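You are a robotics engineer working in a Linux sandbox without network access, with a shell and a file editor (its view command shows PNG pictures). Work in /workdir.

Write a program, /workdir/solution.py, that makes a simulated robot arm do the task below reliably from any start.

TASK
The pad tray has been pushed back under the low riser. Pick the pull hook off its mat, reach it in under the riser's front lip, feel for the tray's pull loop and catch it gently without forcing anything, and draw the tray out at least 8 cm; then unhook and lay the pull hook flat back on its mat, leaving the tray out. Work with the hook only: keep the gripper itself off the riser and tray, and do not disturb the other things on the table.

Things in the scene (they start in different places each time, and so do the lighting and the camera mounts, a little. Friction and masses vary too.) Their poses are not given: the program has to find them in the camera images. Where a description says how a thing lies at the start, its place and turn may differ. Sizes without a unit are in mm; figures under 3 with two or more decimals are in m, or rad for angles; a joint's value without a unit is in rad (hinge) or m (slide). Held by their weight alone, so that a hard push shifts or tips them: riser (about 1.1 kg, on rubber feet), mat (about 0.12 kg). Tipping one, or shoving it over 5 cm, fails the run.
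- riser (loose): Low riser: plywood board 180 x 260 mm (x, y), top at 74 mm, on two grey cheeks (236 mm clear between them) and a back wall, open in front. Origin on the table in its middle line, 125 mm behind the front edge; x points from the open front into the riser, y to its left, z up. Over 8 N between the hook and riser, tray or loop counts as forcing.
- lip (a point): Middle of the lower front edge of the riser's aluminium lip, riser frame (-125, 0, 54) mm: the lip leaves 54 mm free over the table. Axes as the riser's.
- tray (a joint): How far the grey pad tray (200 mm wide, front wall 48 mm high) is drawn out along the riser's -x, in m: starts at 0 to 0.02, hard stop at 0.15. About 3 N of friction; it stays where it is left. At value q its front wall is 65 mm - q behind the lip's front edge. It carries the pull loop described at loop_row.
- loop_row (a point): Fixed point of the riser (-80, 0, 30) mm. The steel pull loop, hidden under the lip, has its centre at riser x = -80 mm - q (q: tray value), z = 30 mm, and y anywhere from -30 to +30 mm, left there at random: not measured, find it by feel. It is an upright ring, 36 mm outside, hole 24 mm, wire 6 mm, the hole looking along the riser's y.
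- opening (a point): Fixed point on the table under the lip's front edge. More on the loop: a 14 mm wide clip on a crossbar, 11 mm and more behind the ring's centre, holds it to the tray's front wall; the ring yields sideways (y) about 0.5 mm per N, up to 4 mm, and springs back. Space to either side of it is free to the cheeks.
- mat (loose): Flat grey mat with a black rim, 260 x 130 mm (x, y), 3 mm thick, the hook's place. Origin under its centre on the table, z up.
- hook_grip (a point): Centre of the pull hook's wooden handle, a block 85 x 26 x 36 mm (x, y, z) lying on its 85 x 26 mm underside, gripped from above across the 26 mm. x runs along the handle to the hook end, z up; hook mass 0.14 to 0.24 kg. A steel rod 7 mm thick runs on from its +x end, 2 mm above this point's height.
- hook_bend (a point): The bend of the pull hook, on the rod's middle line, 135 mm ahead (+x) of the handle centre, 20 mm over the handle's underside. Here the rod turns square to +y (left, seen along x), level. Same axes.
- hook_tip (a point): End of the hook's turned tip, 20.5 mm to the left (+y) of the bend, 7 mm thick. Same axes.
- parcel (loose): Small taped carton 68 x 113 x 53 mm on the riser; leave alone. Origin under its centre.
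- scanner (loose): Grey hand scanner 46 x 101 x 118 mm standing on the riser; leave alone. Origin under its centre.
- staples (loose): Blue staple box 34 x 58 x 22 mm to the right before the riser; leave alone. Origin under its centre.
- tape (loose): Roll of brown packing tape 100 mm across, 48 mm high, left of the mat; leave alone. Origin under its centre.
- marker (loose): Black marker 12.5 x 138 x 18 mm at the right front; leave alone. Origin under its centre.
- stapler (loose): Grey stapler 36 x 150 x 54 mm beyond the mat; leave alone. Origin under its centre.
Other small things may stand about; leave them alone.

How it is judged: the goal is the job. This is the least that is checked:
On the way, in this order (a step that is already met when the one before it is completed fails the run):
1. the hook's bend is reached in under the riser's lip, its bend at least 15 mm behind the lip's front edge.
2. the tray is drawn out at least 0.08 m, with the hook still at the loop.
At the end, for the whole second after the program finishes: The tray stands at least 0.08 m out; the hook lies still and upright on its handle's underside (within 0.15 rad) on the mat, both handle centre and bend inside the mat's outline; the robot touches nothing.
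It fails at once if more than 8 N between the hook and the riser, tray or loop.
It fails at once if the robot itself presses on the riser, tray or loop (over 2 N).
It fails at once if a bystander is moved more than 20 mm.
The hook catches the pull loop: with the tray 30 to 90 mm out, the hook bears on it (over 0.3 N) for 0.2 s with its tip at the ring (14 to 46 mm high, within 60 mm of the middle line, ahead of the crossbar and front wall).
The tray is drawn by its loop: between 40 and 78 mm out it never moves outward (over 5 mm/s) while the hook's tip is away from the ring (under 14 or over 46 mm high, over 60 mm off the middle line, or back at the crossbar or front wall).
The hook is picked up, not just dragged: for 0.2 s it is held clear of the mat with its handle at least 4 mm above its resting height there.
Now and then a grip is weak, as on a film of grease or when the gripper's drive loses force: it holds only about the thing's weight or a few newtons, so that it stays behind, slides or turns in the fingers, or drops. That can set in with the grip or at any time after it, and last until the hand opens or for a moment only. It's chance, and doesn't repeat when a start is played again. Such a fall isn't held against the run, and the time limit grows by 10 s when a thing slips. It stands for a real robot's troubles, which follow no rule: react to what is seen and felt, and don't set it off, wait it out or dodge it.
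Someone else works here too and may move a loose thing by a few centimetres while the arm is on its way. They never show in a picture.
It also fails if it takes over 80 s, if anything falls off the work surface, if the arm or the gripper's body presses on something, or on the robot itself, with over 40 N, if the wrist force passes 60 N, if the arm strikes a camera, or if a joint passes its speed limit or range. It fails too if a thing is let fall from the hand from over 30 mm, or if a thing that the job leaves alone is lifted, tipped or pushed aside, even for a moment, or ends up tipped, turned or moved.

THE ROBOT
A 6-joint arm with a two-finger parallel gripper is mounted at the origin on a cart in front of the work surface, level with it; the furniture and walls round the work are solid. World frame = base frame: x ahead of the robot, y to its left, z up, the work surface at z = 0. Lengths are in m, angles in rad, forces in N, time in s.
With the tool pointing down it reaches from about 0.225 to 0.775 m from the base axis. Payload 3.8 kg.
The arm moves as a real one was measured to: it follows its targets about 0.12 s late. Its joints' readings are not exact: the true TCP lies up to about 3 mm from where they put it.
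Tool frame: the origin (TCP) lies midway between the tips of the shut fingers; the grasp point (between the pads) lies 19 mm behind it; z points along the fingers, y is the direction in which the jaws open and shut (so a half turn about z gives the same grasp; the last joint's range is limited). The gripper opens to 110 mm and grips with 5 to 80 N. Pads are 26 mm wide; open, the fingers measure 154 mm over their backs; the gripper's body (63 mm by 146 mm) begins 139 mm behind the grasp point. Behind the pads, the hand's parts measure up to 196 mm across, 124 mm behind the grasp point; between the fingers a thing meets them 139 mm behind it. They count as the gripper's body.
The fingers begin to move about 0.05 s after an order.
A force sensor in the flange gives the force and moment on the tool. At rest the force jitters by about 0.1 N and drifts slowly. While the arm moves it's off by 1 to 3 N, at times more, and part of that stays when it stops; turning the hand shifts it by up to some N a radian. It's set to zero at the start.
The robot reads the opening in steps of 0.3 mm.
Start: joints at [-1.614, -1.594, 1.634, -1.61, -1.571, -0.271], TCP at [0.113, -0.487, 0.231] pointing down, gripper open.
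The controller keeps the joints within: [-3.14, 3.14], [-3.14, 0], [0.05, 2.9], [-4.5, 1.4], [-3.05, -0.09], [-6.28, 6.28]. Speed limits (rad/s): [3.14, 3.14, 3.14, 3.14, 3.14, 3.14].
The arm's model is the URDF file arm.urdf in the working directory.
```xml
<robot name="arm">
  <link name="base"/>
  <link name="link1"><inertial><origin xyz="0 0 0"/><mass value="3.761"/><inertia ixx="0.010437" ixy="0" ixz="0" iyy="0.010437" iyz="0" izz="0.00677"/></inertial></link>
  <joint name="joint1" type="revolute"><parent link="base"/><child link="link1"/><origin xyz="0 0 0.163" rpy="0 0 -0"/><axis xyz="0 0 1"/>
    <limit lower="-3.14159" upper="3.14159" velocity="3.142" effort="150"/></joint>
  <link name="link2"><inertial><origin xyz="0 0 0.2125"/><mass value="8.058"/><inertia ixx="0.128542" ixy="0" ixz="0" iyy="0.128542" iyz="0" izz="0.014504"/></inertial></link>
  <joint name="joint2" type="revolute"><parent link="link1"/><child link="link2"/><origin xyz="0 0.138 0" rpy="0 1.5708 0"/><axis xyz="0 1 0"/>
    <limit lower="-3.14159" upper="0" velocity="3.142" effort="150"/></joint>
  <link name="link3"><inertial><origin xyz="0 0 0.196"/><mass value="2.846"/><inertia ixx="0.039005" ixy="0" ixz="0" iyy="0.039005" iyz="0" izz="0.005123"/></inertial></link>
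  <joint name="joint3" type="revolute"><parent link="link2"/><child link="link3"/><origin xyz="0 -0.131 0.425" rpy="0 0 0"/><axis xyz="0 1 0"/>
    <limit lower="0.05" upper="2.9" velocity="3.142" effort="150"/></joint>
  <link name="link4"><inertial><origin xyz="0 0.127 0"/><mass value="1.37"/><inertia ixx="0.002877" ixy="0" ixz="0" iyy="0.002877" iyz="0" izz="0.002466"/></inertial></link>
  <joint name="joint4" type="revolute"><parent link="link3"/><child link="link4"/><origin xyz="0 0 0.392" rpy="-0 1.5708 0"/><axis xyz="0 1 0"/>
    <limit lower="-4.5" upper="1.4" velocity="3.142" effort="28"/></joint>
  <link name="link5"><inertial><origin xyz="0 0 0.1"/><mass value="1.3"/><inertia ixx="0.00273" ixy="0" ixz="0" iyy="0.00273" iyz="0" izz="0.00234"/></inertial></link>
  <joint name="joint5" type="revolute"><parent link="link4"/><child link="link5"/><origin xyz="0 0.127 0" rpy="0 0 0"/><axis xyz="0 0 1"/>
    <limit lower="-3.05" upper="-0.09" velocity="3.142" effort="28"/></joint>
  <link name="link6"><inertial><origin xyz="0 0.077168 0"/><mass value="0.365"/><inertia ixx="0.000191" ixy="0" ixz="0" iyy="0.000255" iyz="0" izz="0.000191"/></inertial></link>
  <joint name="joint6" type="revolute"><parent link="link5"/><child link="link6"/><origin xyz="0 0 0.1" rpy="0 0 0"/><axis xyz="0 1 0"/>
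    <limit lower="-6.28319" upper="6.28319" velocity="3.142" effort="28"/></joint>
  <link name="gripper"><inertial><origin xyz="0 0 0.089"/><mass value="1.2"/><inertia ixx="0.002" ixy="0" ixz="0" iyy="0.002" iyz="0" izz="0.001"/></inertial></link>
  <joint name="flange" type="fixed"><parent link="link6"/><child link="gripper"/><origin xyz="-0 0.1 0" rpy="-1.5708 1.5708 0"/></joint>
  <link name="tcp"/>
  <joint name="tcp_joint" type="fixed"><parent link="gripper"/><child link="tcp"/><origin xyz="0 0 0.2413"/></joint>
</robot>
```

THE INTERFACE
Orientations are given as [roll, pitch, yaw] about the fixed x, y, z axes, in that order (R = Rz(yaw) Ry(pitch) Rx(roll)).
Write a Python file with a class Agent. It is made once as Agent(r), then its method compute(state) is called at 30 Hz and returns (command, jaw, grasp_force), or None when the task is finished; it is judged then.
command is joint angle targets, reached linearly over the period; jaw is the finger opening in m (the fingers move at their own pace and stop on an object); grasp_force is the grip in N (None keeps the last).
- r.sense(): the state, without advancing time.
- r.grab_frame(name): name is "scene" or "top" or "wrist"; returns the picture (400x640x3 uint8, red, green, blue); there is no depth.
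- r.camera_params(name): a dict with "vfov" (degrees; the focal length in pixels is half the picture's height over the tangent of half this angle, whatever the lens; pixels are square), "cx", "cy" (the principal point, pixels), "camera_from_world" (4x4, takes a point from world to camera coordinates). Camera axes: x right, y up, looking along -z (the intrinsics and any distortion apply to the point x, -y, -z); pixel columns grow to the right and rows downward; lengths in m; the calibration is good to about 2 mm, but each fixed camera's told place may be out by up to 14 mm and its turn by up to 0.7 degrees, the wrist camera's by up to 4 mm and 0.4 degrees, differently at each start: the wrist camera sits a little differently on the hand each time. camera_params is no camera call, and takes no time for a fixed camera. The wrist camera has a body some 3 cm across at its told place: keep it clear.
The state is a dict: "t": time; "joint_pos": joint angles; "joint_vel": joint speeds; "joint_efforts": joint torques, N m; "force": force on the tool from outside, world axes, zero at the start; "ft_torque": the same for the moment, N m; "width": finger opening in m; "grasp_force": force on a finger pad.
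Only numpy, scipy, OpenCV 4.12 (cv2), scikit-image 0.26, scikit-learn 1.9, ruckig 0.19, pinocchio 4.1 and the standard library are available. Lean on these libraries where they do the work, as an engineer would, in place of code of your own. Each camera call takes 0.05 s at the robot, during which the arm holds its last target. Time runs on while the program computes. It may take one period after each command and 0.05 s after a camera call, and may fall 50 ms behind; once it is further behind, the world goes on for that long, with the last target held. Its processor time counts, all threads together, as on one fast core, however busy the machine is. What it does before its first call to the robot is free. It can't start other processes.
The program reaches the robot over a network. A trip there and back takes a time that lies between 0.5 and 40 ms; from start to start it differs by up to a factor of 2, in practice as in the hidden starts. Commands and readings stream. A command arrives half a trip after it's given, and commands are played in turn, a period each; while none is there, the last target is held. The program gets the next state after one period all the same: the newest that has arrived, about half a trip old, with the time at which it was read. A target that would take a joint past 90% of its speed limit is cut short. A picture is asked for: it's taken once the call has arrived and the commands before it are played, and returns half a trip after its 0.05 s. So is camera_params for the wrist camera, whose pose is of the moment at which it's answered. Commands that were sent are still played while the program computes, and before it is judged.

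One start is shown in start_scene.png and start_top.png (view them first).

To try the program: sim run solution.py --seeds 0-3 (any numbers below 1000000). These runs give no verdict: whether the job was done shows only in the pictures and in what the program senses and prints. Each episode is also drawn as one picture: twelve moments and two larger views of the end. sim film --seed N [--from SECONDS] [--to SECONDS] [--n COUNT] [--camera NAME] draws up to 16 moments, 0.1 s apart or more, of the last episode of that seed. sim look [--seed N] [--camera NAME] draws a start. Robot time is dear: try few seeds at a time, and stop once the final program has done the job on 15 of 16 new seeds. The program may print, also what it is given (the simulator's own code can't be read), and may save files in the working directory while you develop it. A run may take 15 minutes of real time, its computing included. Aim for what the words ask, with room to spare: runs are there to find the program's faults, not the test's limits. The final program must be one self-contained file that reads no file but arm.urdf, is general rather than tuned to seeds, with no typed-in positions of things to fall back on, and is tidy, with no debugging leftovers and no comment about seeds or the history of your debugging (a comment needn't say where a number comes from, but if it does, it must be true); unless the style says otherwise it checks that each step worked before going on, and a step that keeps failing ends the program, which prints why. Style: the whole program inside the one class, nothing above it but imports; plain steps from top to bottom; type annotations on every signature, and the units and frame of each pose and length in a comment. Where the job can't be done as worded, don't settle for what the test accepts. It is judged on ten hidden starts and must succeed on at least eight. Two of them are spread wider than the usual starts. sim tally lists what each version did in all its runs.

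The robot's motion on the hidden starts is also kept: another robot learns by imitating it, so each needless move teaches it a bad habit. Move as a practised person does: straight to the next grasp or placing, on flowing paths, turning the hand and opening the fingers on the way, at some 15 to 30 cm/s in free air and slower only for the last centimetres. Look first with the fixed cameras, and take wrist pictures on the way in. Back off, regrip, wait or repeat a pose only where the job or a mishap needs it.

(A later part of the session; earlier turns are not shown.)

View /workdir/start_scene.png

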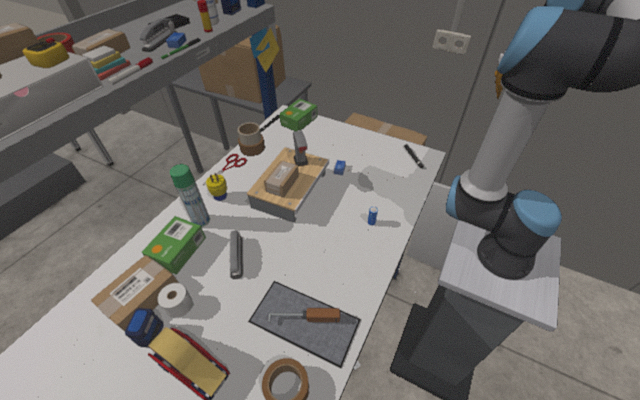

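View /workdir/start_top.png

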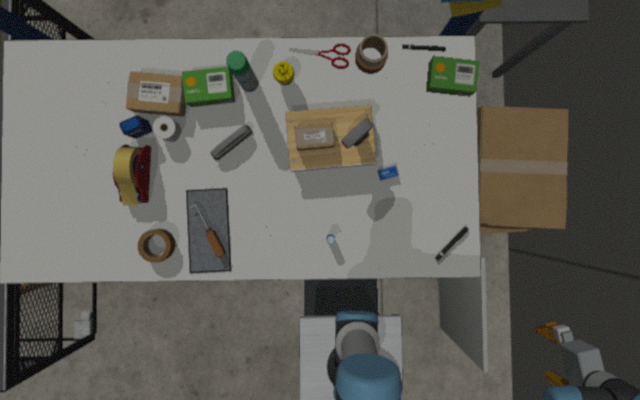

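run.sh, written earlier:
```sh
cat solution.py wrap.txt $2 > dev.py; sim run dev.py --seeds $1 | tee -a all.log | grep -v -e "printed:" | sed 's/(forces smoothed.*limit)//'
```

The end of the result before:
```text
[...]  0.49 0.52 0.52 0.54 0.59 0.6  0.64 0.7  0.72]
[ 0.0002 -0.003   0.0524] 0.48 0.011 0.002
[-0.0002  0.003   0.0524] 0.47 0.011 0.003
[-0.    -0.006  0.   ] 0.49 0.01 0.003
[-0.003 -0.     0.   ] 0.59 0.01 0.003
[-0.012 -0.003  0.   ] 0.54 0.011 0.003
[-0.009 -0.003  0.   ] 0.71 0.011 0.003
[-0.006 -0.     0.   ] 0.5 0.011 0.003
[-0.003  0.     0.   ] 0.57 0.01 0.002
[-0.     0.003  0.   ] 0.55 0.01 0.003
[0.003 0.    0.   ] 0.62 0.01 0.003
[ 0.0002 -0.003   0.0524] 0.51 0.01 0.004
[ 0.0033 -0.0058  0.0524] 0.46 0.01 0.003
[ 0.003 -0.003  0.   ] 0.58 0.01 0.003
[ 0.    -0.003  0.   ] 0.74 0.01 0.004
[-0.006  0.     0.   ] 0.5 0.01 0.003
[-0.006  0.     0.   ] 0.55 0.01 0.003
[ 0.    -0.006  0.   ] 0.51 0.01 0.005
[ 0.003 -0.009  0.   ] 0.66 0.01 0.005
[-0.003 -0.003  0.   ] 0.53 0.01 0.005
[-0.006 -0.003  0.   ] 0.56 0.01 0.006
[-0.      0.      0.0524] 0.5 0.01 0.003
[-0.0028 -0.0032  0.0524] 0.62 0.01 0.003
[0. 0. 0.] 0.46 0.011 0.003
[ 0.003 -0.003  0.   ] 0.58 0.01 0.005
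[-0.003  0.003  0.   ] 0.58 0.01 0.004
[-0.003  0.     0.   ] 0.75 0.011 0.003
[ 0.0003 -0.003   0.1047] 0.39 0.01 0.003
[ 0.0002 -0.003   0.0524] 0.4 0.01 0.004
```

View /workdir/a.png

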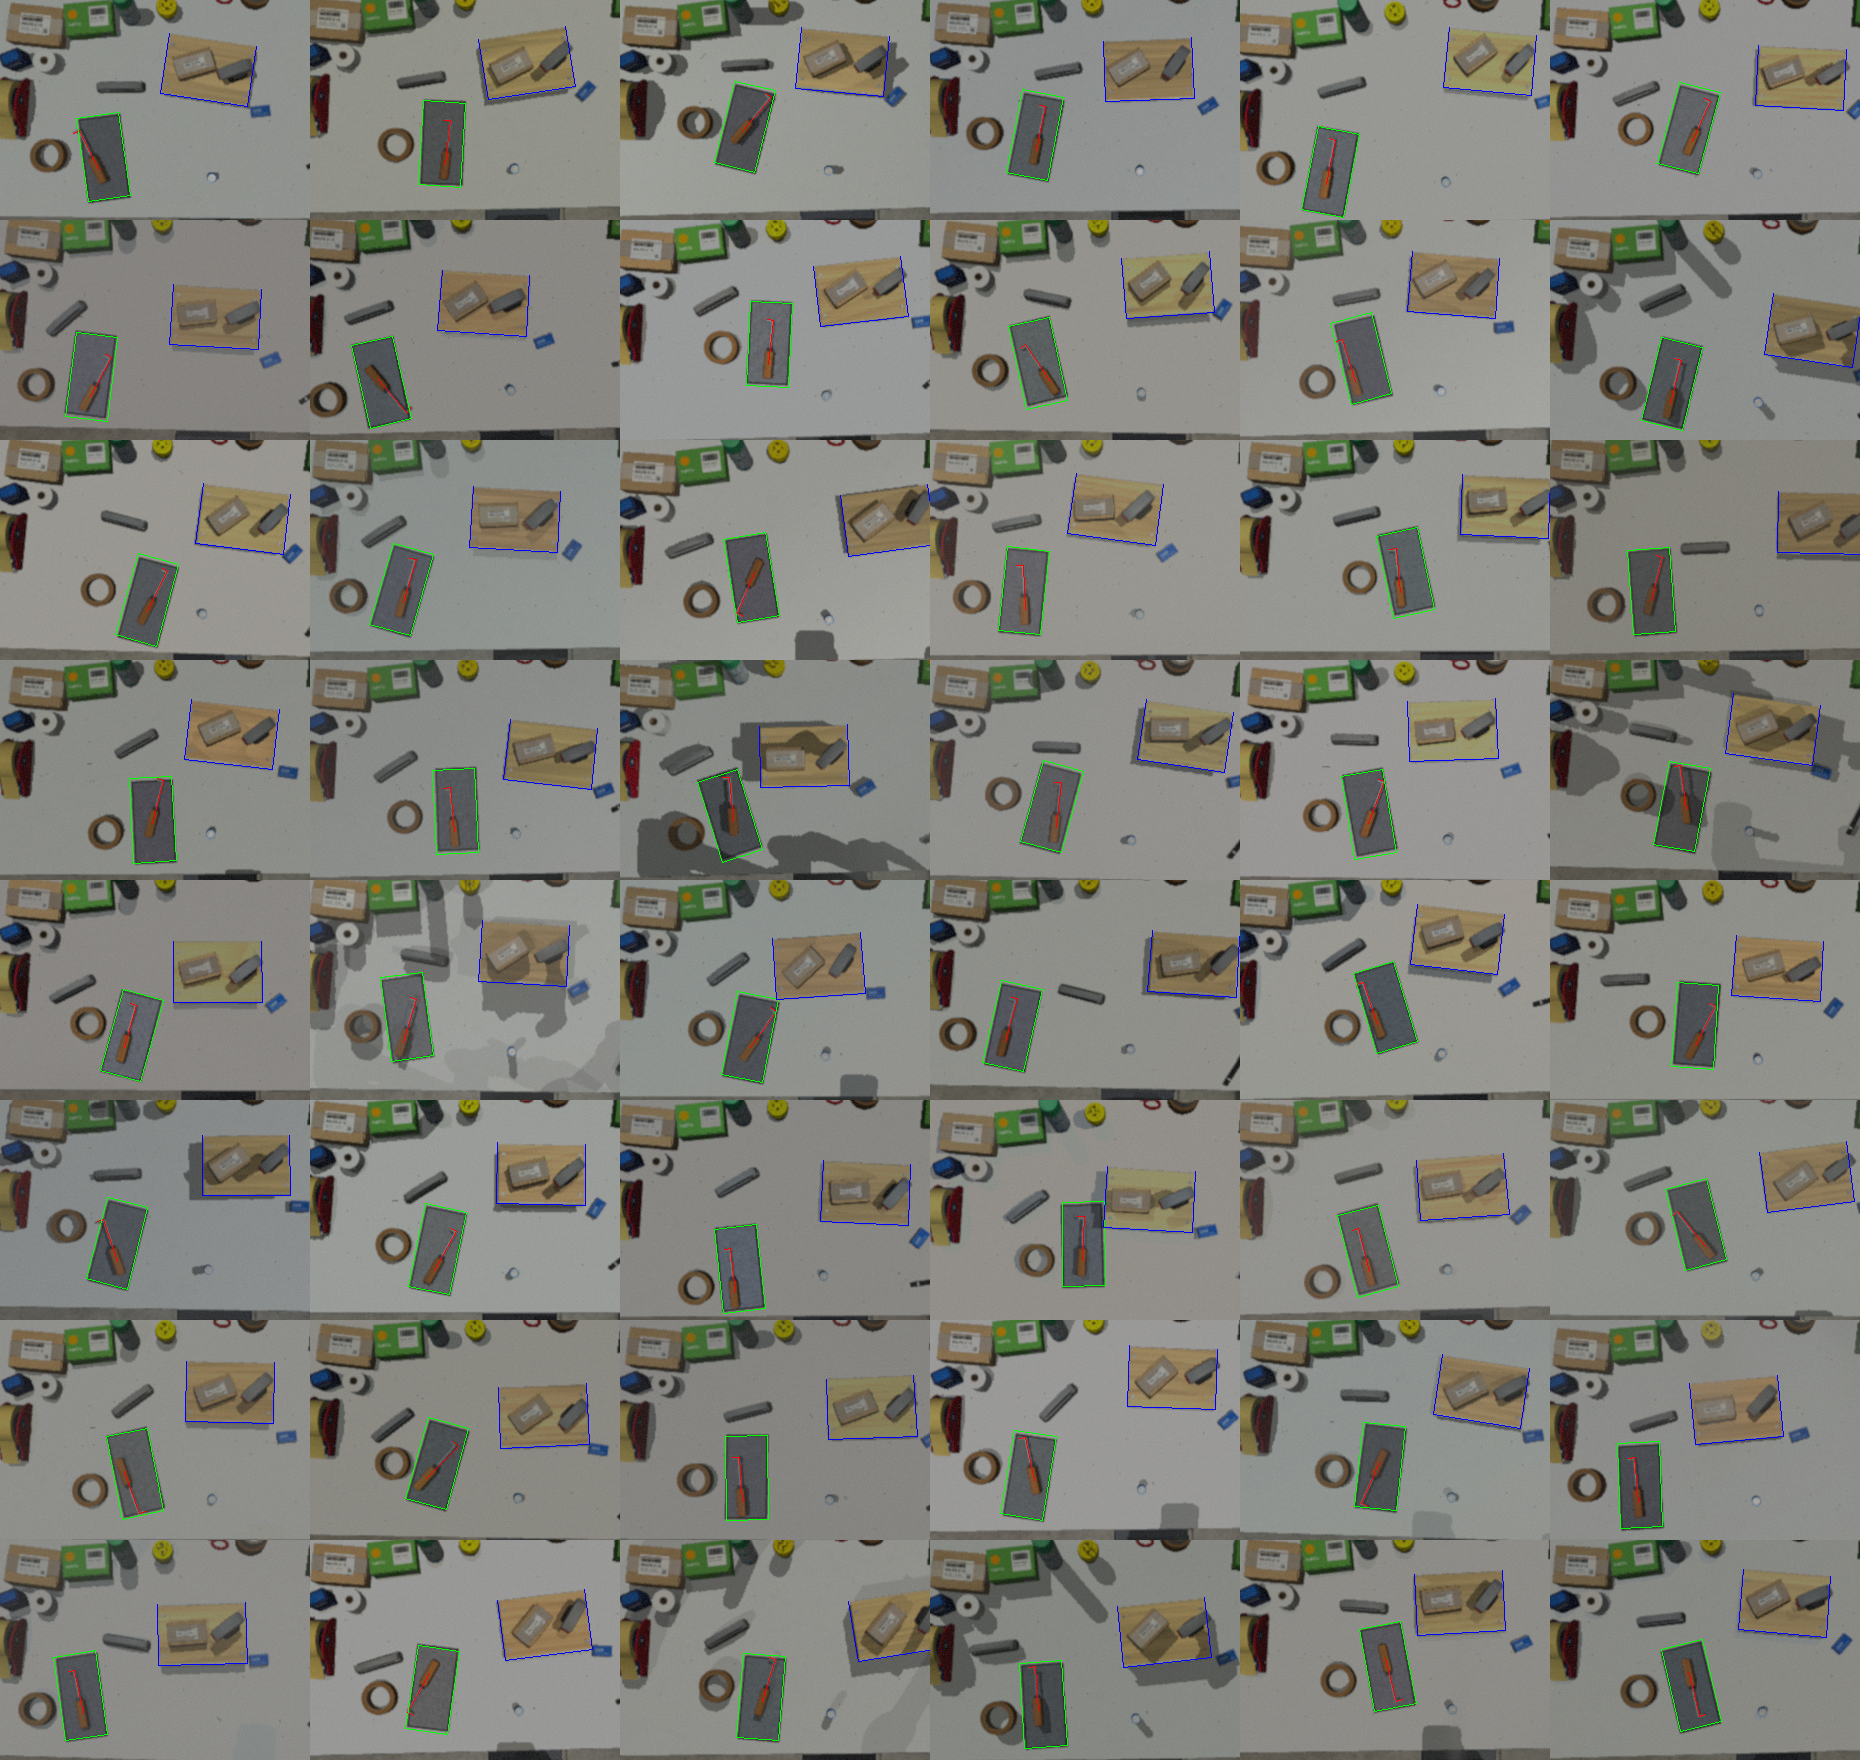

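```bash
cd /workdir; sed -i 's/--seeds $1/--seeds $1 --film/' run.sh; cat > ends.py <<'E'
import glob,cv2,numpy as np,re,sys
fs=glob.glob('pics/film_*_*.png');n=max(int(f.split('_')[1]) for f in fs)
I=[]
for f in sorted(f for f in fs if int(f.split('_')[1])==n):
    im=cv2.imread(f)[675:];w=cv2.resize(im[:,130:530],None,fx=.6,fy=.6,interpolation=cv2.INTER_AREA);t=im[110:110+w.shape[0],680:1060]
    x=np.hstack([w,t]);cv2.putText(x,f.split('_')[2][:-4],(5,25),0,.8,(0,0,255),2);I.append(x)
while len(I)%3:I.append(I[0]*0)
cv2.imwrite('e.png',np.vstack([np.hstack(I[i:i+3]) for i in range(0,len(I),3)]))
E
bash run.sh 14,36,46,33,41,44,37,10,26 | grep -v "drawn, pic"; python ends.py
```

View /workdir/e.png

```text
seed 14: ran (24.97 s)
  peaks : {'wrist_N': 13.28, 'joint_speed': 0.5}
    id 11882
      8.22 lip [-0.0141 -0.0033 -0.013 ]
      9.76 lip [-0.0002  0.0008  0.0161]
      11.46 feel 0 True [ 0.0444 -0.0642  0.0287]
      15.62 feel 1 True [0.0348 0.009  0.0299]
      21.32 mat moved [-0.012 -0.003  0.     0.    -0.   ]
      23.59 hook moved [ 0.0009 -0.0038  0.1892]
    Done: the tray is out and the hook is back on its mat.
seed 36: ran (24.8 s)
  peaks : {'wrist_N': 12.44, 'joint_speed': 0.73}
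    id 10656
      8.19 lip [-0.0007 -0.0043  0.0227]
      9.74 lip [-0.0005 -0.0002 -0.0191]
      11.21 feel 0 True [ 0.0438 -0.0638  0.0287]
      16.07 feel 1 True [0.0341 0.0228 0.0298]
    Done: the tray is out and the hook is back on its mat.
seed 46: ran (22.22 s, 0.05 s of it while the program computed)
  peaks : {'wrist_N': 11.07, 'joint_speed': 0.69}
    id 10671
    At 5.2 s: the grip is weak, closing afresh.
      9.05 lip [ 0.0012 -0.0018  0.0231]
      9.05 grip carry_to_riser [-0.0003  0.     -0.0023  0.      0.0047] tip True
      10.52 lip [-0.0001 -0.0004 -0.0046]
      11.52 feel 0 True [ 0.0362 -0.0637  0.0288]
      13.62 feel 1 True [ 0.0266 -0.0322  0.0298]
    Done: the tray is out and the hook is back on its mat.
seed 33: ran (22.32 s)
  peaks : {'wrist_N': 12.89, 'joint_speed': 0.39}
    id 11630
      7.09 lip [ 0.0017 -0.0032  0.0161]
      8.64 lip [-0.0003  0.0008 -0.0169]
      10.61 feel 0 False [ 0.0497 -0.064   0.0288]
      13.57 feel 1 True [ 0.0423 -0.0143  0.0298]
    Done: the tray is out and the hook is back on its mat.
seed 41: ran (24.2 s, 0.05 s of it while the program computed)
  peaks : {'wrist_N': 10.63, 'joint_speed': 0.39}
    id 9708
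    At 5.5 s: the grip is weak, closing afresh.
      8.81 lip [ 0.0015 -0.0012  0.0166]
      8.81 grip carry_to_riser [ 0.0003  0.     -0.0006  0.      0.0264] tip True
      10.28 lip [0.001 0.001 0.   ]
      11.97 feel 0 True [ 0.0445 -0.0642  0.0287]
      15.21 feel 1 True [ 0.0348 -0.0095  0.0298]
    Done: the tray is out and the hook is back on its mat.
seed 44: ran (24.76 s, 0.05 s of it while the program computed)
  peaks : {'wrist_N': 12.75, 'joint_speed': 0.36}
    id 11131
      8.13 lip [-0.0066 -0.0081  0.0068]
      9.68 lip [0.0008 0.0009 0.007 ]
      10.68 feel 0 True [ 0.0342 -0.0645  0.0287]
      15.42 feel 1 True [0.0246 0.0202 0.0298]
    Done: the tray is out and the hook is back on its mat.
seed 37: ran (23.23 s)
  peaks : {'wrist_N': 13.18, 'joint_speed': 0.46}
    id 9180
      8.06 lip [-0.0078 -0.0026  0.0392]
      9.61 lip [-0.0006  0.0004 -0.0282]
      11.51 feel 0 False [ 0.0497 -0.0639  0.0288]
      13.88 feel 1 True [ 0.0424 -0.0265  0.0298]
    Done: the tray is out and the hook is back on its mat.
seed 10: ran (23.79 s)
  peaks : {'wrist_N': 3.81, 'joint_speed': 0.45}
    id 9647
      7.53 lip [-0.0006 -0.0009  0.0244]
      9.07 lip [-0.0012 -0.0004 -0.0074]
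      10.70 feel 0 True [ 0.0464 -0.0639  0.0288]
      14.97 feel 1 True [0.0368 0.0111 0.0298]
    Done: the tray is out and the hook is back on its mat.
seed 26: ran (21.9 s)
  peaks : {'wrist_N': 13.1, 'joint_speed': 0.49}
    id 10425
      7.22 lip [-0.0023 -0.0058  0.02  ]
      8.78 lip [ 0.0017  0.0007 -0.0166]
      9.81 feel 0 True [ 0.0353 -0.0641  0.0288]
      13.34 feel 1 True [ 0.0257 -0.0037  0.0298]
    Done: the tray is out and the hook is back on its mat.
9 run
```

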